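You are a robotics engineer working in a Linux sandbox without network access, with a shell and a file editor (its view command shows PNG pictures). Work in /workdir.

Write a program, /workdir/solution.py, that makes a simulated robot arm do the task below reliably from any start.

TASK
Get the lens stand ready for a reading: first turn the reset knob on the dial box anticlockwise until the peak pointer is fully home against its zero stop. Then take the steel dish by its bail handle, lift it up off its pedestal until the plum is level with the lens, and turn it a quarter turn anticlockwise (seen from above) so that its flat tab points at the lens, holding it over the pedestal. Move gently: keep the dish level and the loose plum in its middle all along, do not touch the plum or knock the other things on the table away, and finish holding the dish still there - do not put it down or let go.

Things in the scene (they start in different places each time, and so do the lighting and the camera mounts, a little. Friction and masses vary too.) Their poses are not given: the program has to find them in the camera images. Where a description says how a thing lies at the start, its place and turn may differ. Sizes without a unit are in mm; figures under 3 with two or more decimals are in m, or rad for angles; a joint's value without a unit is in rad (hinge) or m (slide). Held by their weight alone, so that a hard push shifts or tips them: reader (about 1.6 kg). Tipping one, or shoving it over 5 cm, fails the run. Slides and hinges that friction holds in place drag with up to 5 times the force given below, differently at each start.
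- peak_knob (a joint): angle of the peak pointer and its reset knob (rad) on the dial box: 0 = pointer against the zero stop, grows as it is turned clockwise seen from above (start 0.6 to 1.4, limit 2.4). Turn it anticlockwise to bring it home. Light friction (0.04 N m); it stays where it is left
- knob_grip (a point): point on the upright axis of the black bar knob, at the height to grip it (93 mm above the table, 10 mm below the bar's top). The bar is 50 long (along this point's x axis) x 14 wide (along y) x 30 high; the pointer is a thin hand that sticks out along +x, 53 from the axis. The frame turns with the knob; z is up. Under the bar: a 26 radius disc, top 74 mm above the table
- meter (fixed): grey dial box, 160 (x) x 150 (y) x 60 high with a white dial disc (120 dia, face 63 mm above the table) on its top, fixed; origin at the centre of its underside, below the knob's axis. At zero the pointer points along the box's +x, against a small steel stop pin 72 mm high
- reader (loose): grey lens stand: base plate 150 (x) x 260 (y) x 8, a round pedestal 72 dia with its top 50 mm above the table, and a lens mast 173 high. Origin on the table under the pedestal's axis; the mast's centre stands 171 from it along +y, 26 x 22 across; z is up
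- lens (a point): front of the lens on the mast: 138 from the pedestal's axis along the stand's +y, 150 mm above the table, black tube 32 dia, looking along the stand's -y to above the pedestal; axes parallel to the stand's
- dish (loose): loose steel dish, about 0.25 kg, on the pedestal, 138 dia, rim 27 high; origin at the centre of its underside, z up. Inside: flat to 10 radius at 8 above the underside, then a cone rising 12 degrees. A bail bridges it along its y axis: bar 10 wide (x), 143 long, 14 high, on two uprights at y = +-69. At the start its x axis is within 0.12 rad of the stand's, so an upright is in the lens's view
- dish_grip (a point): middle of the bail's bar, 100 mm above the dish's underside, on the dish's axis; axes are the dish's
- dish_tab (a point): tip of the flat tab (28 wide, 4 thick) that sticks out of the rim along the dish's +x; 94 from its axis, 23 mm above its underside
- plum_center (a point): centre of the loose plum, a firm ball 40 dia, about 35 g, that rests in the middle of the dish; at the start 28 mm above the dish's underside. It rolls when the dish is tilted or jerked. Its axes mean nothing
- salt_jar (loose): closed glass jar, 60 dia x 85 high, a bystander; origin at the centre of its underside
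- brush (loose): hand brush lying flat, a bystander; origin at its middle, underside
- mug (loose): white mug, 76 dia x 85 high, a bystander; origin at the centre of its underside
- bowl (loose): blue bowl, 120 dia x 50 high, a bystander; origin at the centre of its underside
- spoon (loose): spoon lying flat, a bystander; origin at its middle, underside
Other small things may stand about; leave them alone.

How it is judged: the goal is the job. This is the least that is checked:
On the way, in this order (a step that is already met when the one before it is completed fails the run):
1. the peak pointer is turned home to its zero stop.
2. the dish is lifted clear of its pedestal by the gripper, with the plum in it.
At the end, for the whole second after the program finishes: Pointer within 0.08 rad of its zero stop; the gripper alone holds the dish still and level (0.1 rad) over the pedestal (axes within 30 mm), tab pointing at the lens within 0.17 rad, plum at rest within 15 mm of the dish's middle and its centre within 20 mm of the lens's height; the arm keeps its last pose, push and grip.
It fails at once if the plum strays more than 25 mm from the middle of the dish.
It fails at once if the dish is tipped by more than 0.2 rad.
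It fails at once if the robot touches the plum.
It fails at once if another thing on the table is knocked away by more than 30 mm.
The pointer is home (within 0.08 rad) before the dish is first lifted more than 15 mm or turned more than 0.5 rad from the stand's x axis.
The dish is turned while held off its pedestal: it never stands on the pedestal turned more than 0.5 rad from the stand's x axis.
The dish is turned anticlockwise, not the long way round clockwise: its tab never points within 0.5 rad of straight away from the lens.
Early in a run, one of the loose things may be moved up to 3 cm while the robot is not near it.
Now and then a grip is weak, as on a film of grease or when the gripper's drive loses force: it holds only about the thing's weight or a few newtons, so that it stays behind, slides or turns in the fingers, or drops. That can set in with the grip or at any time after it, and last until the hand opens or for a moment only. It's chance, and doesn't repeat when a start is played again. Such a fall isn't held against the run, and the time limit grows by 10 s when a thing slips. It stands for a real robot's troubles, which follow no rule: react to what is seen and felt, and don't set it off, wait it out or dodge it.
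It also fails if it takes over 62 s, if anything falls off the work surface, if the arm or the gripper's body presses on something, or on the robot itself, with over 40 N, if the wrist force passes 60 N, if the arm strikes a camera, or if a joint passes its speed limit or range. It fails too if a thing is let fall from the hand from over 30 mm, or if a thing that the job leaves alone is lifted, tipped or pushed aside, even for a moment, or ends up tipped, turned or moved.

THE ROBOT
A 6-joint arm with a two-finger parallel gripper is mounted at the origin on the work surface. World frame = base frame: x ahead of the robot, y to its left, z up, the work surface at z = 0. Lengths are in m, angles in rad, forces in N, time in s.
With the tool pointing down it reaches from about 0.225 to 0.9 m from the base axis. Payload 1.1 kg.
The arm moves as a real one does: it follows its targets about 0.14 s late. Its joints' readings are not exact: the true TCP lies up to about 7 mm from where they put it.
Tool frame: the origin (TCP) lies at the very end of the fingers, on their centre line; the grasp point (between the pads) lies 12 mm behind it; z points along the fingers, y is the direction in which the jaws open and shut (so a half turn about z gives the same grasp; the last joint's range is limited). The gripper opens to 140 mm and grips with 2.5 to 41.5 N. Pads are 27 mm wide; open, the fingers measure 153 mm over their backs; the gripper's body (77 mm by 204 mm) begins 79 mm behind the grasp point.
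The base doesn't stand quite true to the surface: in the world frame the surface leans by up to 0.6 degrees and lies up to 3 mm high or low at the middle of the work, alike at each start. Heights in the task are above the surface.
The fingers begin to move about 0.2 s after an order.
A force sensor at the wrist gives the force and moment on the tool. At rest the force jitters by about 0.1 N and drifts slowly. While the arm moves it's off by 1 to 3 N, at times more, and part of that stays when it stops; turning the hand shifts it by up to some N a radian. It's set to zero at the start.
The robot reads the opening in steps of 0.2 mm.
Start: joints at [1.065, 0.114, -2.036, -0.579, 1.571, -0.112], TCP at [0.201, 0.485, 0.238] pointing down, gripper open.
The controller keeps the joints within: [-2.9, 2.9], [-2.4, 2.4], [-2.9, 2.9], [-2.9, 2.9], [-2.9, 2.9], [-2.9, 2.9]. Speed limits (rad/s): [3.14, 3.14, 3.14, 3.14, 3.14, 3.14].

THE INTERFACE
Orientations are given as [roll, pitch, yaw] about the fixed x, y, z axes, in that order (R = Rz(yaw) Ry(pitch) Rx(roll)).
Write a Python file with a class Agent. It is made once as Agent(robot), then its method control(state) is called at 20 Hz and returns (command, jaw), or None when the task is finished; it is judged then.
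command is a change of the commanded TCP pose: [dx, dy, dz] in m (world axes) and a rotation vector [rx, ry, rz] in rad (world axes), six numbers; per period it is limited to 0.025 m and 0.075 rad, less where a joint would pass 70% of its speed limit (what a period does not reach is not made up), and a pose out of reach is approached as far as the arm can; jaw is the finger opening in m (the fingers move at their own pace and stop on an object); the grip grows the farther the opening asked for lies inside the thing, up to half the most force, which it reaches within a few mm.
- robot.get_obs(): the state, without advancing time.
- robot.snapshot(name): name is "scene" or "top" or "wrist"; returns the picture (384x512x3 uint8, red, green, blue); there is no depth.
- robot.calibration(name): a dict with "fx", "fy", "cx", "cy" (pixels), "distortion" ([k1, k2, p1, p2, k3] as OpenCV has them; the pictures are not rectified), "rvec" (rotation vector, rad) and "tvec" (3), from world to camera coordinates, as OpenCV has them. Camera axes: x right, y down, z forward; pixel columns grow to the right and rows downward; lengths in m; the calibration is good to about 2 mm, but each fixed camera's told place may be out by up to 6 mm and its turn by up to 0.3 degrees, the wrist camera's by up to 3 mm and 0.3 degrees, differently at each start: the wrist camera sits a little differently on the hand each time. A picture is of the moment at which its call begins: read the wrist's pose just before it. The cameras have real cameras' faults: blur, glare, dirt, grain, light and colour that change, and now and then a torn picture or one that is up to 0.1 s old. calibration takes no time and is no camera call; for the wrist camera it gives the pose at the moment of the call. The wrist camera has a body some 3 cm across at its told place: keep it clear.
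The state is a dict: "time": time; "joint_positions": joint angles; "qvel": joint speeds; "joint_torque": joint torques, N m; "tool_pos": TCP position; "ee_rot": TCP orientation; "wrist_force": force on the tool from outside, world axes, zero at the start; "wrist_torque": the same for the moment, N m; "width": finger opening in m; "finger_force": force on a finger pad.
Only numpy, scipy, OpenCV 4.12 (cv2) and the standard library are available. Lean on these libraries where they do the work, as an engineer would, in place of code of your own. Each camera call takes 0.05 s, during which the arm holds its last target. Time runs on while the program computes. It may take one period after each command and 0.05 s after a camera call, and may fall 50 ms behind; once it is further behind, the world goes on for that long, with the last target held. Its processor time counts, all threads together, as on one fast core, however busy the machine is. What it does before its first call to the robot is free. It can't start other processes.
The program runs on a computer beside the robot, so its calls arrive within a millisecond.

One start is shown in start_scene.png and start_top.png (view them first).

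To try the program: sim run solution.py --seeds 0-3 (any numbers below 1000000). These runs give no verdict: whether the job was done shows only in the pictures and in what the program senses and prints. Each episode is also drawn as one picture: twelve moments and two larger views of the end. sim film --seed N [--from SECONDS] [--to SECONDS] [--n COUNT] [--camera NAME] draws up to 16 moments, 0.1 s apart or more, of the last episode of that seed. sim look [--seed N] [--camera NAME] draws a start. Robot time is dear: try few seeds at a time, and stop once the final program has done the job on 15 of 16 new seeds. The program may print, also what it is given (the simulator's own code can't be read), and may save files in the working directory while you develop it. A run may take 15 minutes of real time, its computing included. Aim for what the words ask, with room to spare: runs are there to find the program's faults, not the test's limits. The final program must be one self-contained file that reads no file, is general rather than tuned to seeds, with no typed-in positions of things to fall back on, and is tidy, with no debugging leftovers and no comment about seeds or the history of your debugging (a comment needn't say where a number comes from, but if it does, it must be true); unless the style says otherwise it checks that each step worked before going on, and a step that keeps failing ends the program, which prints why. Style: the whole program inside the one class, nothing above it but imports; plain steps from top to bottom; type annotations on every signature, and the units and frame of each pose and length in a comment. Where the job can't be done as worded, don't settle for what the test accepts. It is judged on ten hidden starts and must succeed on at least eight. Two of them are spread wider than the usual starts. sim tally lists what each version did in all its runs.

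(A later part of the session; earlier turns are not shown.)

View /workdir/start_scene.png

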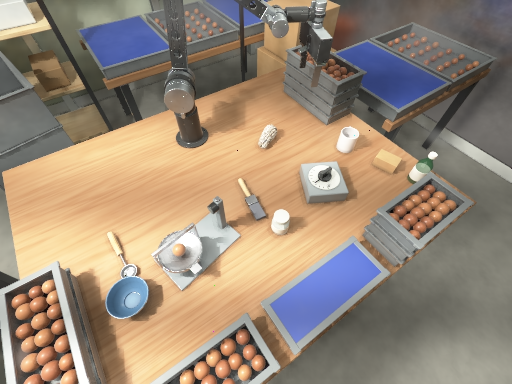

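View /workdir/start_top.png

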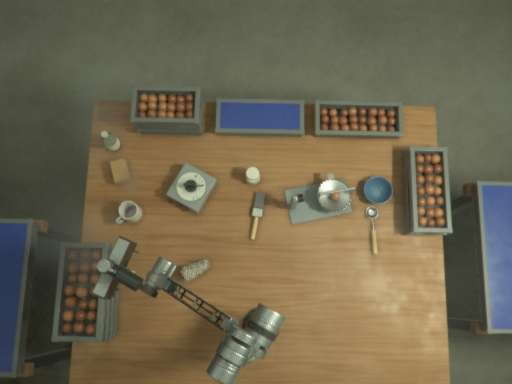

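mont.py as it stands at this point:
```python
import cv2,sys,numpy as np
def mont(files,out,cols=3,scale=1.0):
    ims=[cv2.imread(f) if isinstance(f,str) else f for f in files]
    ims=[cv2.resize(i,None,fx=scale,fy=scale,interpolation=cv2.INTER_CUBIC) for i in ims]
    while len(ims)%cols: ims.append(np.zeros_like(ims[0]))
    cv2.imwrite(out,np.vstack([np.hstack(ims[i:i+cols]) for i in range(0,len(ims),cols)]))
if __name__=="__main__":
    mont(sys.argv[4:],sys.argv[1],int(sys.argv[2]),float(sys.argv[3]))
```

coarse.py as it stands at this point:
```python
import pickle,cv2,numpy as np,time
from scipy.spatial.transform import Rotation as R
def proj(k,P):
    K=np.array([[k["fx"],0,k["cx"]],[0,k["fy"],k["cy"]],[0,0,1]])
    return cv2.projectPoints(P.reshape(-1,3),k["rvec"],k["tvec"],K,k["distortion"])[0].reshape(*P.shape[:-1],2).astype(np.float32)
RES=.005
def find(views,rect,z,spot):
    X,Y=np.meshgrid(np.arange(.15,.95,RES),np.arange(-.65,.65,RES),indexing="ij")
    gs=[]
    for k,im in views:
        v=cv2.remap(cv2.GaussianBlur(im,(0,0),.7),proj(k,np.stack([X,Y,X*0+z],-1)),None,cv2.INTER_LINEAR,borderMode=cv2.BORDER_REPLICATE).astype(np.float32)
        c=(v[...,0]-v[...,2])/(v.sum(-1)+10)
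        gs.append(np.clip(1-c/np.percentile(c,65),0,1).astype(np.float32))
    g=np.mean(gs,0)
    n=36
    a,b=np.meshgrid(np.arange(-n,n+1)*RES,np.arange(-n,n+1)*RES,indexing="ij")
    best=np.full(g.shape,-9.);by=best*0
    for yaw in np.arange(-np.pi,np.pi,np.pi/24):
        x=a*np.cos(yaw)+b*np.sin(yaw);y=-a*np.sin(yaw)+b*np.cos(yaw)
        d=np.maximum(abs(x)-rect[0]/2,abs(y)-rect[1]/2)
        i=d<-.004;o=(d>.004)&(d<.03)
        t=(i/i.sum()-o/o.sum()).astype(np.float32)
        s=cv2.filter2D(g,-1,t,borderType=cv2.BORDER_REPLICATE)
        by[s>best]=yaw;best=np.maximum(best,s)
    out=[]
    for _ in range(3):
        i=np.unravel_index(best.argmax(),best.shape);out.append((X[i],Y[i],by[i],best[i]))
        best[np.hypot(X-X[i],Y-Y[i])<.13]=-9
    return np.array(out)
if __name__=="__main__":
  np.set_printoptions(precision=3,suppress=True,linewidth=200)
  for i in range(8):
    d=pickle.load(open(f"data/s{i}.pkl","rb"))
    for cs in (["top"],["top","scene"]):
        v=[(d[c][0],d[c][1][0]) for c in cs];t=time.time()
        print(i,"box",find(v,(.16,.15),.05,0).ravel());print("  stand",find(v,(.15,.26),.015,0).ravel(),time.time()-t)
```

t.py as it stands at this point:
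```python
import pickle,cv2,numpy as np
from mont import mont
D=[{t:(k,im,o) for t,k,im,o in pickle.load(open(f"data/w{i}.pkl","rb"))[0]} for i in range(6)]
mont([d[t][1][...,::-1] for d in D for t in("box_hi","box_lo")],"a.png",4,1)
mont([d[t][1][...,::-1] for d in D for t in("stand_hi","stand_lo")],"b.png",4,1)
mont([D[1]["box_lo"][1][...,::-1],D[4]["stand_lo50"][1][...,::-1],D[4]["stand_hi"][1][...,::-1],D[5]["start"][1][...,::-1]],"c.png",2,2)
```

```bash
cd /workdir; cat > solution.py <<'E'
from collections.abc import Generator, Sequence
from typing import Any

import cv2
import numpy as np
from scipy.optimize import least_squares
from scipy.spatial.transform import Rotation


class Agent:
    """Turns the peak pointer home, then lifts the dish to the lens and turns its tab to it.

    Lengths are in m, angles in rad, forces in N and times in s throughout.
    pose:    [x, y, z, roll, pitch, yaw] of a thing, world frame.
    hand:    [x, y, z, yaw] of the TCP, world frame, fingers pointing down; yaw is not wrapped.
    outline: rows of [x, y, z, direction of the edge's normal], in the thing's own frame.
    view:    one picture, its camera's calibration and the hand at that moment.
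    """

    Steps = Generator[np.ndarray, None, Any]  # yields one command per period
    View = dict[str, Any]

    # Heights of the TCP above the table, m.
    TRAVEL_Z = 0.24  # clears the lens mast
    DIAL_LOOK_Z = 0.14
    KNOB_GRIP_Z = 0.086
    STAND_LOOK_Z = 0.27
    DISH_LOOK_Z = 0.19

    # The dish's frame here has its origin in the middle of the bail's bar. Heights, m.
    BAIL_Z = 0.150  # bail above the table while the dish stands on the pedestal
    PLUM_Z = -0.072  # plum's centre, dish frame
    LENS_Z = 0.150  # lens above the table
    GRIP_DEPTH = 0.018  # TCP below the bail's middle; leaves 34 mm to the plum's top

    # Finger openings, m.
    WIDE = 0.14
    AJAR = 0.05
    KNOB_WIDTH = 0.014
    BAIL_WIDTH = 0.010

    # Greatest step of the hand per command: (m, rad).
    FAST = (0.021, 0.07)
    SLOW = (0.004, 0.05)
    CREEP = (0.001, 0.012)
    CARRY = (0.005, 0.065)  # a picture goes with each of these commands, so they last 0.1 s

    WRIST_RANGE = 2.7  # rad, how far the last joint is allowed to turn either way
    HOME = 0.04  # rad, pointer angle that counts as home
    TRIES = 4

    def __init__(self, robot: Any) -> None:
        self.robot = robot

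        # Dial box and lens stand: origins on the table, as in the task.
        self.meter_outline = np.vstack([
            self.rectangle(-0.080, 0.080, -0.075, 0.075, 0.060),
            self.circle(0.060, 0.063, 72),
        ])
        self.plate_outline = self.rectangle(-0.075, 0.075, -0.070, 0.190, 0.008)
        self.plum_outline = self.circle(0.020, 0.0, 32)
        tab = self.rectangle(0.070, 0.094, -0.014, 0.014, -0.075, spacing=0.003)
        self.dish_outline = np.vstack([
            self.circle(0.069, -0.073, 60),
            tab[tab[:, 0] > 0.072],
            self.rectangle(-0.005, 0.005, -0.0715, 0.0715, 0.004, spacing=0.005),
        ])
        self.loaded_dish_outline = np.vstack([self.dish_outline, self.plum_outline + [0, 0, self.PLUM_Z, 0]])
        self.stand_outline = np.vstack([self.plate_outline, self.loaded_dish_outline + [0, 0, self.BAIL_Z, 0]])

        self.mount_shift = np.zeros(3)  # m, camera frame: correction of the wrist camera's told place
        self.jaw = self.WIDE
        self.state = robot.get_obs()
        self.aim = self.hand()  # the hand as last commanded
        self.steps = self.job()

    def control(self, state: dict[str, Any]) -> tuple[np.ndarray, float] | None:
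        self.state = state
        try:
            return next(self.steps), self.jaw
        except StopIteration:
            print("Done: the pointer is home and the dish is held before the lens.")
        except RuntimeError as reason:
            print(f"Stopped: {reason}.")
        return None

    # ------------------------------------------------------------------ the job

    def job(self) -> Steps:
        overviews = [self.look("top"), self.look("scene")]

        meter = yield from self.find_meter(overviews)
        meter = yield from self.measure_meter(meter)
        yield from self.reset_pointer(meter)

        stand = yield from self.find_stand(overviews)
        for _ in range(self.TRIES):
            dish = yield from self.measure_dish(stand)
            if (yield from self.grip_dish(dish)):
                if (yield from self.present_dish(stand, dish)):
                    return
                yield from self.put_dish_back(dish)
            yield from self.let_go(dish[2] - self.BAIL_Z + self.DISH_LOOK_Z)
        raise RuntimeError("the dish kept slipping from the grip")

    # ------------------------------------------------------------------ the knob

    def find_meter(self, overviews: list[View]) -> Steps:
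        """Visits the likeliest places until the wrist camera sees the dial box; returns its pose."""
        for guess in self.candidates(overviews, self.meter_outline):
            yield from self.travel([*guess[:2], self.TRAVEL_Z, np.arctan2(guess[1], guess[0])])
            found = self.locate(self.meter_outline, guess)
            if found is None:
                continue
            meter, view = found

            # The box looks alike at every quarter turn; its scale of ticks runs clockwise from +x.
            quarters = meter[5] + np.arange(4) * np.pi / 2
            ticks = [self.dark_line(view, meter, zero - np.linspace(0, 2.4, 9), (0.048, 0.054), 0.063).mean()
                     for zero in quarters]
            meter[5] = quarters[np.argmax(ticks)]
            return self.fit([view], self.meter_outline, meter)[0]
        raise RuntimeError("the dial box was not found")

    def measure_meter(self, meter: np.ndarray) -> Steps:
        """Sees the dial with the hand turned two ways, which also shows how the camera is mounted."""
        for _ in range(self.TRIES):
            angle = self.pointer_angle(meter)
            grip_yaw = self.reachable_yaw(meter[5] - angle, angle)
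            other_yaw = grip_yaw + np.copysign(np.pi / 2, self.state["joint_positions"][0] - grip_yaw)
            views = []
            for yaw in (other_yaw, grip_yaw):
                yield from self.move([*meter[:2], meter[2] + self.DIAL_LOOK_Z, yaw], self.FAST)
                views += [self.look(), self.look()]
            pose, support, shift = self.fit(views, self.meter_outline, meter, mount_spread=0.003)
            if support > 0.6:
                self.mount_shift += shift
                return pose
        raise RuntimeError("the dial box could not be measured from close by")

    def reset_pointer(self, meter: np.ndarray) -> Steps:
        """Grips and turns the knob until the pointer is seen at its zero stop."""
        angle = self.pointer_angle(meter)
        for _ in range(self.TRIES):
            yaw = self.reachable_yaw(meter[5] - angle, angle)
            self.jaw = self.AJAR
            yield from self.move([*meter[:2], meter[2] + self.DIAL_LOOK_Z, yaw], self.FAST)
            if (yield from self.lower_to(meter[2] + self.KNOB_GRIP_Z, self.SLOW)):
                if (yield from self.close_on(self.KNOB_WIDTH)):
                    yield from self.turn_to_stop(yaw + angle)
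            yield from self.let_go(meter[2] + self.DIAL_LOOK_Z)

            yield from self.move([*self.aim[:3], self.reachable_yaw(meter[5], 0.0)], self.FAST)
            angle = self.pointer_angle(meter)
            if angle < self.HOME:
                return
            print(f"The pointer is still {angle:.2f} rad from its stop.")
        raise RuntimeError("the pointer would not go home")

    def turn_to_stop(self, stop_yaw: float) -> Steps:
        """Turns the hand anticlockwise until the stop, expected at stop_yaw, is felt."""
        yield from self.glide([*self.aim[:3], max(self.aim[3], stop_yaw - 0.12)], self.SLOW)
        while self.aim[3] < stop_yaw + 0.2 and self.state["wrist_torque"][2] > -0.35:  # N m, above the drag
            yield self.step_to(self.aim + [0, 0, 0, self.CREEP[1]])
        yield from self.wait(0.2)

    def pointer_angle(self, meter: np.ndarray) -> float:
        """Reads the pointer: rad clockwise from its zero stop."""
        angles = np.arange(-0.1, 2.5, 0.005)
        darkness = np.median([self.dark_line(self.look(), meter, meter[5] - angles, (0.031, 0.051), 0.069)
                              for _ in range(3)], axis=0)
        if darkness.max() < 0.05:
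            raise RuntimeError("the pointer cannot be seen")
        return float(angles[darkness.argmax()])

    # ------------------------------------------------------------------ the dish

    def find_stand(self, overviews: list[View]) -> Steps:
        """Visits the likeliest places until the wrist camera sees the lens stand; returns its pose."""
        for guess in self.candidates(overviews, self.stand_outline):
            over_plate = guess[:2] + self.turned([0.0, 0.03], guess[5])
            yaw = self.reachable_yaw(guess[5] - np.pi / 2, np.pi / 2)
            yield from self.travel([*over_plate, self.STAND_LOOK_Z, yaw])
            found = self.locate(self.stand_outline, guess)
            if found is not None:
                stand, view = found
                return self.fit([view], self.plate_outline, stand, (0.01, 0.01, 0.001, 0, 0, 0.1))[0]
        raise RuntimeError("the lens stand was not found")

    def measure_dish(self, stand: np.ndarray) -> Steps:
        """Lines the hand up over the bail and returns the dish's pose."""
        dish = stand + [0, 0, self.BAIL_Z, 0, 0, 0]
        for _ in range(self.TRIES):
            found = self.locate(self.loaded_dish_outline, dish)
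            if found is None:
                continue
            dish = found[0]
            turn = self.wrapped(stand[5] + np.pi / 2 - dish[5])
            yaw = self.reachable_yaw(dish[5] - np.pi / 2, turn)
            yield from self.move([*dish[:2], stand[2] + self.DISH_LOOK_Z, yaw], self.FAST)
            dish, support, _ = self.fit([self.look() for _ in range(3)], self.dish_outline, dish)
            if support > 0.5:
                return dish
        raise RuntimeError("the dish is not seen standing on its pedestal")

    def grip_dish(self, dish: np.ndarray) -> Steps:
        """Takes the bail by its middle; returns whether the grip is firm."""
        self.jaw = self.AJAR
        yaw = self.aim[3] + self.wrapped(2 * (dish[5] - np.pi / 2 - self.aim[3])) / 2
        yield from self.move([*dish[:2], self.aim[2], yaw], self.SLOW)
        if not (yield from self.lower_to(dish[2] - self.GRIP_DEPTH, self.SLOW)):
            return False
        return (yield from self.close_on(self.BAIL_WIDTH))

    def present_dish(self, stand: np.ndarray, dish: np.ndarray) -> Steps:
        """Lifts the dish, turns its tab to the lens and holds it still; returns False if it slips."""
        self.grip_hand = self.hand()
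        views = [self.look() for _ in range(3)]
        self.gripped = self.fit(views, self.dish_outline, dish, (0.003, 0.003, 0.003, 0.03, 0, 0.03))[0]
        self.slides = [0.0]  # m, how far the dish has sunk in the fingers, one entry per picture
        self.doubts = 0  # pictures in a row that did not show the dish as it was gripped

        lift = self.LENS_Z - (self.BAIL_Z + self.PLUM_Z)
        turn = self.wrapped(stand[5] + np.pi / 2 - self.gripped[5])
        lifted = self.aim + [0, 0, lift, 0]
        turned = np.array([*stand[:2], lifted[2], lifted[3] + turn])
        for target in (lifted, turned):
            for command in self.glide(target, self.CARRY):
                yield command
                if self.held_dish() is None:
                    return False

        # Hold still until the plum has lain at rest for a second.
        track = []  # the plum's place from the dish's axis, m, world axes
        for _ in range(80):
            yield np.zeros(6)
            held = self.held_dish()
            if held is None:
                return False
            if self.doubts == 0:
                track.append(self.plum_offset(*held))
            if len(track) >= 12 and np.ptp(track[-10:], axis=0).max() < 0.0015:
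                if np.linalg.norm(track[-1]) > 0.015:
                    raise RuntimeError("the plum is not in the middle of the dish")
                return True
        raise RuntimeError("the plum does not come to rest")

    def held_dish(self) -> tuple[View, np.ndarray] | None:
        """Checks the grip by feel and by sight; returns the view and the dish's pose, or None on a slip."""
        if not self.is_firm(self.BAIL_WIDTH):
            print("The grip on the bail has given way.")
            return None

        view = self.look()
        hand = view["hand"]
        expected = self.gripped.copy()
        expected[:2] = hand[:2] + self.turned(self.gripped[:2] - self.grip_hand[:2], hand[3] - self.grip_hand[3])
        expected[[2, 5]] += hand[2:] - self.grip_hand[2:]
        start = expected - [0, 0, self.slides[-1], 0, 0, 0]
        dish, support, _ = self.fit([view], self.dish_outline, start, (0.001, 0.001, 0.01, 0.05, 0, 0), reaches=(6, 3))

        slide, tilt = expected[2] - dish[2], dish[3] - expected[3]
        if support > 0.35:
            self.slides.append(slide)
        self.doubts = 0 if support > 0.35 and slide < 0.006 and abs(tilt) < 0.05 else self.doubts + 1
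        if self.doubts >= 3:
            print("The dish has moved in the fingers.")
            return None
        return view, dish

    def plum_offset(self, view: View, dish: np.ndarray) -> np.ndarray:
        """The plum's place from the middle of the dish: [x, y], m, world axes."""
        middle = dish.copy()
        middle[:3] += Rotation.from_euler("xyz", dish[3:]).apply([0, 0, self.PLUM_Z])
        plum = self.fit([view], self.plum_outline, middle, (0.01, 0.01, 0, 0, 0, 0))[0]
        return plum[:2] - middle[:2]

    def put_dish_back(self, dish: np.ndarray) -> Steps:
        """Turns a slipping dish back while it is still in the air, then sets it down by feel."""
        above = self.grip_hand + [0, 0, max(self.slides[-1], 0.0) + 0.010, 0]
        above[2] = min(above[2], self.aim[2])
        for command in self.glide(above, (0.005, self.FAST[1])):
            if self.state["width"] < self.BAIL_WIDTH / 2:
                return
            yield command
        yield from self.lower_to(self.grip_hand[2], self.CREEP)

    # ------------------------------------------------------------------ moving

    def hand(self) -> np.ndarray:
        """The hand as the joints now read."""
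        state = self.robot.get_obs()
        joints = state["joint_positions"]
        unwrapped = joints[0] - joints[5]
        return np.array([*state["tool_pos"], unwrapped + self.wrapped(state["ee_rot"][2] - unwrapped)])

    def reachable_yaw(self, yaw: float, turn: float) -> float:
        """The yaw, or failing that its half turn, from which the last joint can go on by turn."""
        base = self.state["joint_positions"][0]
        nearest = base + self.wrapped(yaw + turn / 2 - base) - turn / 2
        if abs(nearest + turn / 2 - base) + abs(turn) / 2 < self.WRIST_RANGE:
            return nearest
        return nearest - np.copysign(np.pi, nearest + turn / 2 - base)

    def step_to(self, hand: np.ndarray) -> np.ndarray:
        """The command that takes the commanded hand to this one."""
        change, self.aim = hand - self.aim, hand
        return np.array([*change[:3], 0.0, 0.0, change[3]])

    def glide(self, target: Sequence[float], pace: tuple[float, float]) -> Steps:
        """Commands a straight move that starts and ends softly."""
        start, way = self.aim, np.asarray(target) - self.aim
        count = int(np.pi / 2 * max(np.linalg.norm(way[:3]) / pace[0], abs(way[3]) / pace[1])) + 3
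        for phase in np.linspace(0, np.pi, count + 1)[1:]:
            yield self.step_to(start + way * (1 - np.cos(phase)) / 2)

    def move(self, target: Sequence[float], pace: tuple[float, float]) -> Steps:
        """Moves through free space and checks that the hand has come to rest at the target."""
        for _ in range(self.TRIES):
            yield from self.glide(target, pace)
            yield from self.wait(0.4)
            self.aim = self.hand()
            if np.linalg.norm(self.aim[:3] - target[:3]) < 0.003 and abs(self.aim[3] - target[3]) < 0.02:
                return
        raise RuntimeError("the arm does not reach its target")

    def travel(self, target: Sequence[float]) -> Steps:
        """Goes across the table above everything on it, with the fingers out of the camera's way."""
        self.jaw = self.WIDE
        if self.aim[2] < self.TRAVEL_Z - 0.01:
            yield from self.glide([*self.aim[:2], self.TRAVEL_Z, self.aim[3]], self.FAST)
        yield from self.move(target, self.FAST)

    def lower_to(self, z: float, pace: tuple[float, float]) -> Steps:
        """Goes straight down to height z (world frame); stops and returns False on meeting something."""
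        unloaded = self.state["wrist_force"][2]
        for command in self.glide([*self.aim[:2], z, self.aim[3]], pace):
            yield command
            if self.state["wrist_force"][2] - unloaded > 6.0:
                yield self.step_to(np.array([*self.aim[:2], self.hand()[2], self.aim[3]]))
                return False
        yield from self.wait(0.2)
        return True

    def close_on(self, width: float) -> Steps:
        """Closes the fingers softly on a bar this wide; returns whether they hold it firmly."""
        self.jaw = width + 0.012
        yield from self.wait(0.4)
        while self.jaw > 0.0:
            self.jaw = max(self.jaw - 0.0012, 0.0)
            yield np.zeros(6)
        yield from self.wait(0.4)
        if self.is_firm(width):
            return True
        print(f"Poor grip: {self.state['width'] * 1000:.1f} mm, {self.state['finger_force']:.1f} N.")
        return False

    def is_firm(self, width: float) -> bool:
        return abs(self.state["width"] - width) < 0.004 and self.state["finger_force"] > 10.0

    def let_go(self, z: float) -> Steps:
        """Opens the fingers and then rises to height z (world frame), or stays if already higher."""
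        self.jaw = self.AJAR
        for _ in range(40):
            yield np.zeros(6)
            if self.state["width"] > 0.6 * self.AJAR:
                break
        else:
            raise RuntimeError("the fingers do not open")
        yield from self.move([*self.aim[:2], max(z, self.aim[2]), self.aim[3]], (0.008, self.SLOW[1]))

    def wait(self, seconds: float) -> Steps:
        for _ in range(round(seconds * 20)):
            yield np.zeros(6)

    # ------------------------------------------------------------------ seeing

    def look(self, camera: str = "wrist") -> View:
        """Takes a picture and keeps its log brightness and its warmth, which sets wood off from grey."""
        hand, told = self.hand(), self.robot.calibration(camera)
        picture = cv2.GaussianBlur(self.robot.snapshot(camera).astype(np.float32), (0, 0), 0.8)
        red, green, blue = cv2.split(picture)
        total = red + green + blue + 30.0
        view = {
            "image": cv2.merge([np.log(total), 2.5 * (red - blue) / total]),
            "clear": np.ones(total.shape, np.uint8),  # 1 where the hand does not hide the scene
            "matrix": np.array([[told["fx"], 0, told["cx"]], [0, told["fy"], told["cy"]], [0, 0, 1]]),
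            "distortion": np.asarray(told["distortion"], float),
            "rvec": np.asarray(told["rvec"], float),
            "tvec": np.asarray(told["tvec"], float),
            "hand": hand,
        }
        if camera == "wrist":
            view["tvec"] = view["tvec"] + self.mount_shift
            self.mask_hand(view)
        return view

    def mask_hand(self, view: View) -> None:
        """Marks the fingers and the gripper's body, with a margin, as hiding the scene."""
        half = self.state["width"] / 2
        # Corners in m from the TCP: x towards the camera, y along the jaws, z up.
        fingers = [[(x, side * (half + y), z) for x in (-0.017, 0.017)
                    for y, z in ((-0.003, -0.003), (0.010, -0.003), (-0.003, 0.08), (0.020, 0.08))]
                   for side in (-1, 1)]
        body = [(x, y, 0.085) for x in (0.0, 0.032) for y in (-0.08, 0.08)]
        pose = np.array([*view["hand"][:3], 0, 0, view["hand"][3]])
        for corners in (*fingers, body):
            pixels = self.project(view, self.placed(np.array(corners), pose))
            cv2.fillConvexPoly(view["clear"], cv2.convexHull(pixels.astype(np.int32)), 0)

    def candidates(self, overviews: list[View], outline: np.ndarray) -> list[np.ndarray]:
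        """Poses on the table in front of the arm where the fixed cameras see the outline, best first."""
        matches = [match for view in overviews
                   for match in self.search(view, outline, np.array([0.52, 0.0, 0.0]), (0.28, 0.55), 0.004, 2)]
        # A place that both cameras agree on counts twice.
        votes = [sum(score for score, other in matches if np.linalg.norm(other[:2] - pose[:2]) < 0.04) + own
                 for own, pose in matches]
        return [matches[index][1] for index in np.argsort(votes)[::-1]]

    def locate(self, outline: np.ndarray, guess: np.ndarray) -> tuple[np.ndarray, View] | None:
        """Finds the outline near a guessed pose with the wrist camera; returns its pose and the view."""
        for _ in range(2):
            view = self.look()
            score, pose = self.search(view, outline, guess[:3], (0.06, 0.06), 0.003, 1)[0]
            pose, support, _ = self.fit([view], outline, pose)
            if score > 0.25 and support > 0.5:
                return pose, view
        return None

    def search(self, view: View, outline: np.ndarray, centre: np.ndarray, span: tuple[float, float],
               cell: float, count: int) -> list[tuple[float, np.ndarray]]:
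        """Tries the outline at every yaw on a level grid; returns the best few (score, pose).

        The grid reaches span either side of centre in steps of cell, all in m, world frame.
        """
        inner = np.round(np.array(span) / cell).astype(int)
        border = int(np.hypot(outline[:, 0], outline[:, 1]).max() / cell) + 2
        corner = centre[:2] - (inner + border) * cell
        rows, columns = 2 * inner + 1
        heights, levels = np.unique(outline[:, 2].round(3), return_inverse=True)
        fields = [self.edge_field(view, [*corner, centre[2] + height], 2 * (inner + border) + 1, cell)
                  for height in heights]
        bins = 12
        responses = [[np.ascontiguousarray((field * np.complex64(np.exp(-2j * np.pi * k / bins))).real)
                      for k in range(bins)] for field in fields]

        yaws = np.linspace(-np.pi, np.pi, 90, endpoint=False)
        scores = np.zeros((len(yaws), rows, columns), np.float32)
        for yaw, score in zip(yaws, scores):
            cells = np.round(self.turned(outline[:, :2], yaw) / cell).astype(int) + border
            directions = np.round((outline[:, 3] + yaw) / np.pi * bins).astype(int) % bins
            for (i, j), level, direction in zip(cells.tolist(), levels.tolist(), directions.tolist()):
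                score += responses[level][direction][i:i + rows, j:j + columns]

        best, matches = scores.max(axis=0) / len(outline), []
        for _ in range(count):
            i, j = np.unravel_index(best.argmax(), best.shape)
            place = centre[:2] + (np.array([i, j]) - inner) * cell
            matches.append((float(best[i, j]), np.array([*place, centre[2], 0, 0, yaws[scores[:, i, j].argmax()]])))
            cv2.circle(best, (int(j), int(i)), int(0.1 / cell), -1.0, cv2.FILLED)
        return matches

    def edge_field(self, view: View, corner: Sequence[float], shape: np.ndarray, cell: float) -> np.ndarray:
        """Edges on a level grid (rows along world x, columns along y): strength * exp(2i * direction)."""
        rotation = cv2.Rodrigues(view["rvec"])[0]
        to_camera = np.column_stack([rotation[:, 1] * cell, rotation[:, 0] * cell, rotation @ corner + view["tvec"]])
        maps = cv2.initUndistortRectifyMap(view["matrix"], view["distortion"], np.linalg.inv(to_camera), np.eye(3),
                                           (int(shape[1]), int(shape[0])), cv2.CV_32FC1)
        plan = cv2.remap(view["image"], *maps, cv2.INTER_LINEAR, borderMode=cv2.BORDER_REPLICATE)
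        slope = (cv2.Sobel(plan, -1, 0, 1) + 1j * cv2.Sobel(plan, -1, 1, 0)) / 8
        field = (slope ** 2).sum(axis=2) / ((np.abs(slope) ** 2).sum(axis=2) + 0.04 ** 2)
        return (field * cv2.remap(view["clear"], *maps, cv2.INTER_NEAREST)).astype(np.complex64)

    def fit(self, views: list[View], outline: np.ndarray, start: np.ndarray,
            spread: Sequence[float] = (0.01, 0.01, 0.005, 0, 0, 0.1), mount_spread: float = 0.0,
            reaches: Sequence[int] = (8, 4, 3, 2)) -> tuple[np.ndarray, float, np.ndarray]:
        """Pulls the outline onto the nearest edges in the views, looking as far as each reach (pixels) in turn.

        spread says how far each element of the pose is expected to lie from start (0 = fixed), and
        mount_spread the same for the camera's sideways shift. Returns the pose, the share of the
        visible outline that lies on an edge, and the camera's shift (m, camera frame).
        """
        spreads = np.array([*spread, mount_spread, mount_spread, 0.0])
        free = spreads > 0
        along = np.column_stack([-np.sin(outline[:, 3]), np.cos(outline[:, 3]), np.zeros(len(outline))])

        def unpack(amounts: np.ndarray) -> tuple[np.ndarray, np.ndarray]:
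            change = np.zeros(9)
            change[free] = amounts * spreads[free]
            return start + change[:6], change[6:]

        def pixels(amounts: np.ndarray, points: np.ndarray) -> np.ndarray:
            pose, shift = unpack(amounts)
            world = self.placed(points, pose)
            return np.array([self.project({**view, "tvec": view["tvec"] + shift}, world) for view in views])

        def misfit(amounts: np.ndarray) -> np.ndarray:
            gaps = ((pixels(amounts, outline[:, :3]) - places) * normals).sum(axis=2) - offsets
            return np.concatenate([(gaps * weights).ravel(), amounts])

        amounts = np.zeros(free.sum())
        for reach in reaches:
            places = pixels(amounts, outline[:, :3])
            normals = (pixels(amounts, outline[:, :3] + 0.001 * along) - places)[..., ::-1] * [1, -1]
            normals /= np.linalg.norm(normals, axis=2, keepdims=True)
            offsets, weights, visible = np.stack(
                [self.nearest_edges(*each, reach) for each in zip(views, places, normals)], axis=1)
            amounts = least_squares(misfit, amounts, loss="cauchy", f_scale=reach / 4, ftol=1e-3, max_nfev=6).x

        on_edge = (weights > 0.4) & (np.abs(misfit(amounts)[:weights.size]).reshape(weights.shape) < 1.5 * weights)
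        pose, shift = unpack(amounts)
        return pose, float(on_edge.sum() / max(visible.sum(), weights.size / 3)), shift

    def nearest_edges(self, view: View, places: np.ndarray, normals: np.ndarray, reach: int) -> np.ndarray:
        """For each place: the offset to the best edge along its normal (pixels), its weight, and visibility."""
        offsets = np.arange(-reach - 1, reach + 1.1, 0.25)
        lines = (places[:, None] + offsets[:, None] * normals[:, None]).astype(np.float32)
        profiles = cv2.remap(view["image"], lines, None, cv2.INTER_CUBIC, borderMode=cv2.BORDER_REPLICATE)
        slopes = np.linalg.norm(profiles[:, 8:] - profiles[:, :-8], axis=2) / 2
        offsets = offsets[4:-4]
        peaks = (slopes[:, 1:-1] >= slopes[:, 2:]) & (slopes[:, 1:-1] >= slopes[:, :-2])
        strengths, offsets = peaks * slopes[:, 1:-1] / (slopes[:, 1:-1] + 0.02), offsets[1:-1]
        best = (strengths * np.exp(-0.5 * (offsets / reach) ** 2)).argmax(axis=1)
        visible = cv2.remap(view["clear"], lines, None, cv2.INTER_NEAREST).all(axis=1)
        return np.array([offsets[best], strengths[np.arange(len(best)), best] * visible, visible])

    def dark_line(self, view: View, meter: np.ndarray, directions: np.ndarray, radii: tuple[float, float],
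                  height: float) -> np.ndarray:
        """How much a thin dark radial line stands out on the dial in each direction (rad, world frame).

        radii bound the line, in m from the knob's axis; height is in m above the box's underside.
        """
        lanes = np.array([[(radius, side) for radius in np.linspace(*radii, 12)] for side in (-0.0035, 0.0, 0.0035)])
        flat = np.array([self.turned(lanes, direction) for direction in directions])
        points = np.concatenate([flat, np.full((*flat.shape[:-1], 1), height)], axis=-1) + meter[:3]
        pixels = self.project(view, points.reshape(-1, 3)).reshape(len(directions), -1, 2).astype(np.float32)
        brightness = cv2.remap(view["image"], pixels, None, cv2.INTER_LINEAR)[..., 0].reshape(flat.shape[:-1])
        left, middle, right = brightness.swapaxes(0, 1)
        return np.sqrt(np.clip(left - middle, 0, None) * np.clip(right - middle, 0, None)).mean(axis=1)

    # ------------------------------------------------------------------ geometry

    @staticmethod
    def project(view: View, points: np.ndarray) -> np.ndarray:
        """World points (m) to pixels."""
        return cv2.projectPoints(points, view["rvec"], view["tvec"], view["matrix"], view["distortion"])[0][:, 0]

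    @staticmethod
    def placed(points: np.ndarray, pose: np.ndarray) -> np.ndarray:
        """Points in a thing's frame to the world frame (m)."""
        return Rotation.from_euler("xyz", pose[3:]).apply(points) + pose[:3]

    @staticmethod
    def turned(points: Sequence[float] | np.ndarray, angle: float) -> np.ndarray:
        """[x, y] points turned anticlockwise about the origin."""
        cos, sin = np.cos(angle), np.sin(angle)
        return np.asarray(points) @ [[cos, sin], [-sin, cos]]

    @staticmethod
    def wrapped(angle: float) -> float:
        return (angle + np.pi) % (2 * np.pi) - np.pi

    @staticmethod
    def circle(radius: float, z: float, count: int) -> np.ndarray:
        """Outline of a level circle about the z axis (m)."""
        angles = np.linspace(0, 2 * np.pi, count, endpoint=False)
        return np.column_stack([radius * np.cos(angles), radius * np.sin(angles), np.full(count, z), angles])

    @staticmethod
    def rectangle(x0: float, x1: float, y0: float, y1: float, z: float, spacing: float = 0.009) -> np.ndarray:
        """Outline of a level rectangle (m), without its corners."""
        xs = np.linspace(x0, x1, round((x1 - x0) / spacing) + 2)[1:-1]
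        ys = np.linspace(y0, y1, round((y1 - y0) / spacing) + 2)[1:-1]
        return np.array([(x, y, z, 0.0) for x in (x0, x1) for y in ys]
                        + [(x, y, z, np.pi / 2) for y in (y0, y1) for x in xs])
E
cat > off.py <<'E'
import pickle,cv2,numpy as np,time,sys
from solution import Agent
from mont import mont
np.set_printoptions(precision=4,suppress=True,linewidth=200)
class Fake:
    def set(s,k,im,o): s.k,s.im,s.o=k,im,o
    def get_obs(s): return s.o
    def calibration(s,n): return s.k
    def snapshot(s,n): return s.im
def agent(o):
    f=Fake(); f.o=o; return Agent(f)
def view(a,shot,cam="wrist"):
    a.robot.set(*shot); a.state=shot[2]; v=a.look(cam); v["rgb"]=shot[1]; return v
def draw(a,v,items,sc=2):
    im=cv2.resize(v["rgb"][...,::-1],None,fx=sc,fy=sc,interpolation=cv2.INTER_CUBIC)
    c,_=cv2.findContours(cv2.resize(v["clear"],None,fx=sc,fy=sc),cv2.RETR_LIST,cv2.CHAIN_APPROX_SIMPLE); cv2.drawContours(im,c,-1,(255,0,0),1)
    for ol,p in items:
        for q in a.project(v,a.placed(ol[:,:3],p)): cv2.circle(im,tuple(np.round((q+.5)*sc-.5).astype(int).tolist()),1,(0,255,0),-1)
    return im
E
cat > t.py <<'E'
from off import *
for i in range(8):
    d=pickle.load(open(f"data/s{i}.pkl","rb")); a=agent(d["obs"])
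    for nm,ol in(("box",a.meter_outline),("stand",a.stand_outline)):
      for c in("top","scene"):
        v=view(a,(d[c][0],d[c][1][0],d["obs"]),c); t=time.process_time()
        m=a.search(v,ol,np.array([.52,0,0]),(.28,.55),.004,2)
        print(i,nm,c,[(round(s,2),p[[0,1,5]].round(3).tolist()) for s,p in m],round(time.process_time()-t,2))
D=[{t:(k,im,o) for t,k,im,o in pickle.load(open(f"data/w{i}.pkl","rb"))[0]} for i in range(6)]
A=[];B=[]
for i,d in enumerate(D):
    a=agent(d["start"][2]); ov=[view(a,d[c],c) for c in("top","scene")]
    g=a.candidates(ov,a.meter_outline)[0]; print(i,g)
    for tag in("box_hi","box_lo"):
        v=view(a,d[tag]);t=time.process_time(); s,p=a.search(v,a.meter_outline,g[:3],(.06,.06),.003,1)[0]; t1=time.process_time();p,sup,_=a.fit([v],a.meter_outline,p);t2=time.process_time()
        q=p[5]+np.arange(4)*np.pi/2; tk=np.array([a.dark_line(v,p,z-np.linspace(0,2.4,9),(.048,.054),.063).mean() for z in q]); p[5]=q[tk.argmax()];p,sup,_=a.fit([v],a.meter_outline,p)
        an=np.arange(-.1,2.5,.005);dk=a.dark_line(v,p,p[5]-an,(.031,.051),.069); b=an[dk.argmax()]
        print("  ",tag,round(s,2),p,round(sup,2),tk,"ptr %.3f %.2f %.2f"%(b,dk.max(),dk[abs(an-b)>.12].max()),"t %.3f %.3f"%(t1-t,t2-t1))
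    A.append(draw(a,v,[(a.meter_outline,p)])[:700,200:900])
    print("   joint",a.fit([view(a,d["box_hi"]),v],a.meter_outline,p,mount_spread=.003))
    g=a.candidates(ov,a.stand_outline)[0]
    for tag in("stand_hi","stand_lo","stand_lo50"):
        v=view(a,d[tag]); s,p=a.search(v,a.stand_outline,g[:3],(.06,.06),.003,1)[0]; p,sup,_=a.fit([v],a.stand_outline,p)
        pl,sp,_=a.fit([v],a.plate_outline,p,(.01,.01,.001,0,0,.1))
        s2,q=a.search(v,a.loaded_dish_outline,p[:3]+[0,0,.15],(.06,.06),.003,1)[0]; q,sq,_=a.fit([v],a.dish_outline,q)
        print("  ",tag,round(s,2),round(sup,2),pl[[0,1,2,5]],round(sp,2),"dish",round(s2,2),q[[0,1,2,5]],round(sq,2),a.turned(q[:2]-pl[:2],-pl[5]),a.plum_offset(v,q))
        if tag=="stand_lo":B.append(draw(a,v,[(a.plate_outline,pl),(a.dish_outline,q)])[60:760,200:900])
mont(A,"a.png",3);mont(B,"b.png",3)
E
python3 t.py
```

View /workdir/b.png

```text
0 box top [(0.73, [0.6, 0.18, 0.279]), (0.55, [0.584, -0.476, -0.838])] 0.13
0 box scene [(0.56, [0.584, -0.476, -1.117]), (0.44, [0.592, 0.184, -2.862])] 0.12
0 stand top [(0.53, [0.528, -0.148, -0.349]), (0.3, [0.744, -0.056, 0.07])] 0.28
0 stand scene [(0.62, [0.52, -0.152, -0.349]), (0.3, [0.556, -0.54, 1.606])] 0.28
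1 box top [(0.87, [0.568, -0.124, 2.932]), (0.57, [0.596, -0.456, -3.142])] 0.12
1 box scene [(0.88, [0.58, -0.14, -0.209]), (0.54, [0.612, -0.464, -0.768])] 0.12
1 stand top [(0.59, [0.56, 0.18, 0.349]), (0.33, [0.572, -0.124, -3.142])] 0.29
1 stand scene [(0.62, [0.568, 0.164, 0.349]), (0.33, [0.596, -0.136, 1.396])] 0.28
2 box top [(0.88, [0.484, 0.176, -0.838]), (0.57, [0.568, -0.444, -2.723])] 0.12
2 box scene [(0.82, [0.476, 0.176, -0.838]), (0.58, [0.572, -0.436, 1.396])] 0.11
2 stand top [(0.57, [0.56, -0.284, -0.349]), (0.33, [0.484, 0.184, -2.443])] 0.25
2 stand scene [(0.7, [0.548, -0.28, -0.349]), (0.34, [0.588, -0.172, 2.793])] 0.24
3 box top [(0.87, [0.476, -0.34, -0.279]), (0.57, [0.612, -0.468, -1.745])] 0.12
3 box scene [(0.87, [0.48, -0.336, 2.932]), (0.6, [0.624, -0.46, 0.977])] 0.11
3 stand top [(0.55, [0.464, 0.308, 0.07]), (0.33, [0.48, -0.344, 2.793])] 0.23
3 stand scene [(0.5, [0.468, 0.308, 0.07]), (0.33, [0.472, -0.328, 2.793])] 0.24
4 box top [(0.87, [0.508, 0.208, -3.072]), (0.57, [0.596, -0.48, 2.583])] 0.11
4 box scene [(0.83, [0.508, 0.212, 0.07]), (0.56, [0.608, -0.48, -1.885])] 0.11
4 stand top [(0.55, [0.584, -0.156, -0.349]), (0.31, [0.596, -0.512, -1.676])] 0.23
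4 stand scene [(0.76, [0.588, -0.156, -0.349]), (0.34, [0.524, 0.212, 1.606])] 0.27
5 box top [(0.86, [0.5, -0.332, -0.209]), (0.59, [0.592, -0.504, -1.606])] 0.12
5 box scene [(0.91, [0.504, -0.332, -0.209]), (0.61, [0.616, -0.508, -3.142])] 0.12
5 stand top [(0.5, [0.552, 0.248, -0.14]), (0.36, [0.504, -0.332, 3.002])] 0.27
5 stand scene [(0.54, [0.552, 0.248, -0.209]), (0.33, [0.492, -0.328, 2.862])] 0.28
6 box top [(0.85, [0.468, 0.304, -2.862]), (0.6, [0.572, -0.504, 0.07])] 0.13
6 box scene [(0.77, [0.472, 0.308, -2.862]), (0.59, [0.58, -0.492, -1.676])] 0.11
6 stand top [(0.54, [0.468, -0.188, -0.14]), (0.33, [0.576, -0.524, 1.606])] 0.24
6 stand scene [(0.6, [0.472, -0.18, -0.14]), (0.3, [0.476, 0.292, 1.815])] 0.25
7 box top [(0.88, [0.516, -0.188, 3.072]), (0.57, [0.576, -0.484, 2.932])] 0.11
7 box scene [(0.85, [0.512, -0.184, 3.072]), (0.55, [0.58, -0.476, -0.628])] 0.11
7 stand top [(0.57, [0.516, 0.272, -0.209]), (0.35, [0.768, 0.456, -3.142])] 0.25
7 stand scene [(0.53, [0.516, 0.28, -0.209]), (0.33, [0.5, -0.184, 0.0])] 0.23
0 [ 0.6     0.18    0.      0.      0.     -2.8623]
   box_hi 0.8 [0.5977 0.1782 0.0074 0.     0.     0.3026] 0.77 [0.0001 0.0001 0.0228 0.    ] ptr 1.065 0.28 0.04 t 0.029 0.014
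   box_lo 0.6 [ 0.598   0.1789 -0.002   0.      0.      0.275 ] 0.72 [0.1156 0.0028 0.0001 0.    ] ptr 1.040 0.41 0.08 t 0.028 0.013
   joint (array([0.598 , 0.1784, 0.0015, 0.    , 0.    , 0.2753]), 0.7727272727272727, array([0.0004, 0.0008, 0.    ]))
   stand_hi 0.48 0.57 [ 0.523  -0.1539  0.0006 -0.3975] 0.84 dish 0.55 [ 0.5255 -0.1535  0.1552 -0.311 ] 0.84 [0.0021 0.0013] [-0.0009  0.0014]
   stand_lo 0.4 0.7 [ 0.5226 -0.1548  0.0031 -0.3993] 0.8 dish 0.44 [ 0.5252 -0.1542  0.1543 -0.321 ] 0.89 [0.0022 0.0015] [-0.0018  0.0017]
   stand_lo50 0.33 0.66 [ 0.5234 -0.1551  0.0039 -0.4027] 0.82 dish 0.38 [ 0.5254 -0.1541  0.1537 -0.3187] 0.88 [0.0015 0.0018] [-0.0022  0.0017]
1 [ 0.58   -0.14    0.      0.      0.     -0.2094]
   box_hi 0.91 [ 0.5736 -0.1391  0.001   0.      0.      6.0875] 0.98 [0.0004 0.0001 0.1686 0.0001] ptr 0.900 0.23 0.07 t 0.028 0.011
   box_lo 0.71 [ 0.5768 -0.1391  0.0011  0.      0.     -0.2002] 0.95 [0.2251 0.0053 0.0008 0.0004] ptr 0.910 0.31 0.09 t 0.028 0.011
   joint (array([ 0.5752, -0.142 ,  0.0007,  0.    ,  0.    , -0.198 ]), 0.9717741935483871, array([-0.003 ,  0.0017,  0.    ]))
   stand_hi 0.56 0.72 [ 0.5708  0.1686 -0.0015  0.3488] 0.83 dish 0.51 [0.5695 0.166  0.1422 0.3228] 0.78 [-0.0021 -0.002 ] [-0.0003  0.001 ]
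   stand_lo 0.42 0.74 [0.5711 0.1673 0.0007 0.3438] 0.76 dish 0.47 [0.5685 0.1671 0.1522 0.302 ] 0.87 [-0.0025  0.0007] [ 0.0006 -0.0009]
   stand_lo50 0.37 0.72 [0.5709 0.1674 0.0011 0.3451] 0.8 dish 0.42 [0.5686 0.1671 0.1517 0.3035] 0.84 [-0.0023  0.0005] [0.0005 0.    ]
2 [0.484  0.176  0.     0.     0.     2.3038]
   box_hi 0.8 [0.4733 0.1711 0.0005 0.     0.     5.438 ] 0.97 [0.0003 0.0001 0.1101 0.    ] ptr 1.140 0.18 0.06 t 0.027 0.011
   box_lo 0.56 [ 0.4744  0.1735 -0.0029  0.      0.      5.4326] 0.87 [0.001  0.0007 0.1587 0.    ] ptr 1.160 0.29 0.10 t 0.027 0.012
   joint (array([ 0.4758,  0.1714, -0.0011,  0.    ,  0.    ,  5.4329]), 0.954337899543379, array([0.0003, 0.0027, 0.    ]))
   stand_hi 0.55 0.76 [ 0.5474 -0.2844 -0.0009 -0.3425] 0.86 dish 0.5 [ 0.5486 -0.2844  0.1535 -0.3584] 0.75 [0.0011 0.0004] [ 0.0004 -0.0001]
   stand_lo 0.47 0.72 [ 0.5479 -0.2848  0.0007 -0.3397] 0.67 dish 0.48 [ 0.5492 -0.2852  0.1517 -0.361 ] 0.79 [0.0014 0.0001] [-0.0001  0.0003]
   stand_lo50 0.42 0.79 [ 0.5481 -0.2853  0.0014 -0.3449] 0.67 dish 0.46 [ 0.5492 -0.2853  0.1517 -0.3587] 0.84 [0.001  0.0004] [0.0002 0.0003]
3 [ 0.48   -0.336   0.      0.      0.      2.9322]
   box_hi 0.84 [ 0.4735 -0.3363  0.006   0.      0.     -0.284 ] 0.82 [0.0874 0.001  0.0009 0.0002] ptr 1.125 0.27 0.10 t 0.028 0.013
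   box_lo 0.56 [ 0.4747 -0.3377  0.0057  0.      0.      6.0205] 0.93 [0.0005 0.0007 0.2223 0.0002] ptr 1.115 0.36 0.10 t 0.027 0.012
   joint (array([ 0.473 , -0.3385,  0.005 ,  0.    ,  0.    ,  6.0116]), 0.8868778280542986, array([-0.0018, -0.0005,  0.    ]))
   stand_hi 0.48 0.77 [0.4678 0.3141 0.0004 0.0532] 0.93 dish 0.52 [0.4658 0.3123 0.1551 0.0325] 0.81 [-0.0021 -0.0017] [0.0004 0.0015]
   stand_lo 0.39 0.77 [0.4656 0.3135 0.0092 0.0548] 0.73 dish 0.44 [0.4655 0.3113 0.1532 0.0437] 0.86 [-0.0002 -0.0022] [0.0003 0.0013]
   stand_lo50 0.34 0.73 [ 0.4674  0.3137 -0.0004  0.0561] 0.78 dish 0.38 [ 0.464   0.3142  0.1577 -0.0076] 0.67 [-0.0034  0.0007] [ 0.0018 -0.0024]
4 [ 0.508   0.208   0.      0.      0.     -3.0718]
   box_hi 0.89 [ 0.5149  0.2099 -0.0031  0.      0.      0.0759] 0.96 [0.0003 0.     0.1307 0.0003] ptr 1.330 0.28 0.06 t 0.028 0.011
   box_lo 0.58 [ 0.5153  0.2094 -0.0006  0.      0.      0.0603] 0.85 [0.2216 0.0011 0.     0.    ] ptr 1.310 0.39 0.10 t 0.027 0.013
   joint (array([ 0.5149,  0.209 , -0.0022,  0.    ,  0.    ,  0.0723]), 0.9493670886075949, array([-0.0007, -0.    ,  0.    ]))
   stand_hi 0.58 0.75 [ 0.5933 -0.1588 -0.003  -0.3466] 0.87 dish 0.55 [ 0.5945 -0.1565  0.152  -0.3712] 0.86 [0.0003 0.0026] [0.0011 0.0005]
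   stand_lo 0.47 0.71 [ 0.5933 -0.1599 -0.0024 -0.3469] 0.88 dish 0.48 [ 0.5943 -0.1579  0.1501 -0.3652] 0.86 [0.0003 0.0022] [0.0016 0.001 ]
   stand_lo50 0.43 0.69 [ 0.5933 -0.1599 -0.0042 -0.3469] 0.9 dish 0.45 [ 0.5944 -0.1577  0.1506 -0.3654] 0.87 [0.0004 0.0024] [0.0016 0.0007]
5 [ 0.504  -0.332   0.      0.      0.     -0.2094]
   box_hi 0.83 [ 0.5031 -0.3345  0.0053  0.      0.      5.9953] 0.82 [0.0007 0.0002 0.0382 0.0014] ptr 0.955 0.18 0.11 t 0.031 0.014
   box_lo 0.63 [ 0.503  -0.3377  0.0033  0.      0.     -0.2717] 0.78 [0.1645 0.001  0.0007 0.0011] ptr 0.965 0.46 0.11 t 0.029 0.011
   joint (array([ 0.5007, -0.3364,  0.0042,  0.    ,  0.    , -0.2757]), 0.7841409691629956, array([-0.0013, -0.0025,  0.    ]))
   stand_hi 0.52 0.74 [ 0.55    0.2479 -0.0043 -0.1895] 0.86 dish 0.53 [ 0.5534  0.247   0.1512 -0.1985] 0.84 [ 0.0035 -0.0003] [0.0019 0.0021]
   stand_lo 0.41 0.73 [ 0.5528  0.2469  0.0053 -0.1926] 0.68 dish 0.45 [ 0.5538  0.2466  0.1488 -0.2007] 0.86 [ 0.001 -0.   ] [0.0013 0.0022]
   stand_lo50 0.4 0.75 [ 0.5505  0.247  -0.0031 -0.1945] 0.64 dish 0.46 [ 0.5538  0.2466  0.1489 -0.2013] 0.87 [0.0033 0.0002] [0.0017 0.0022]
```

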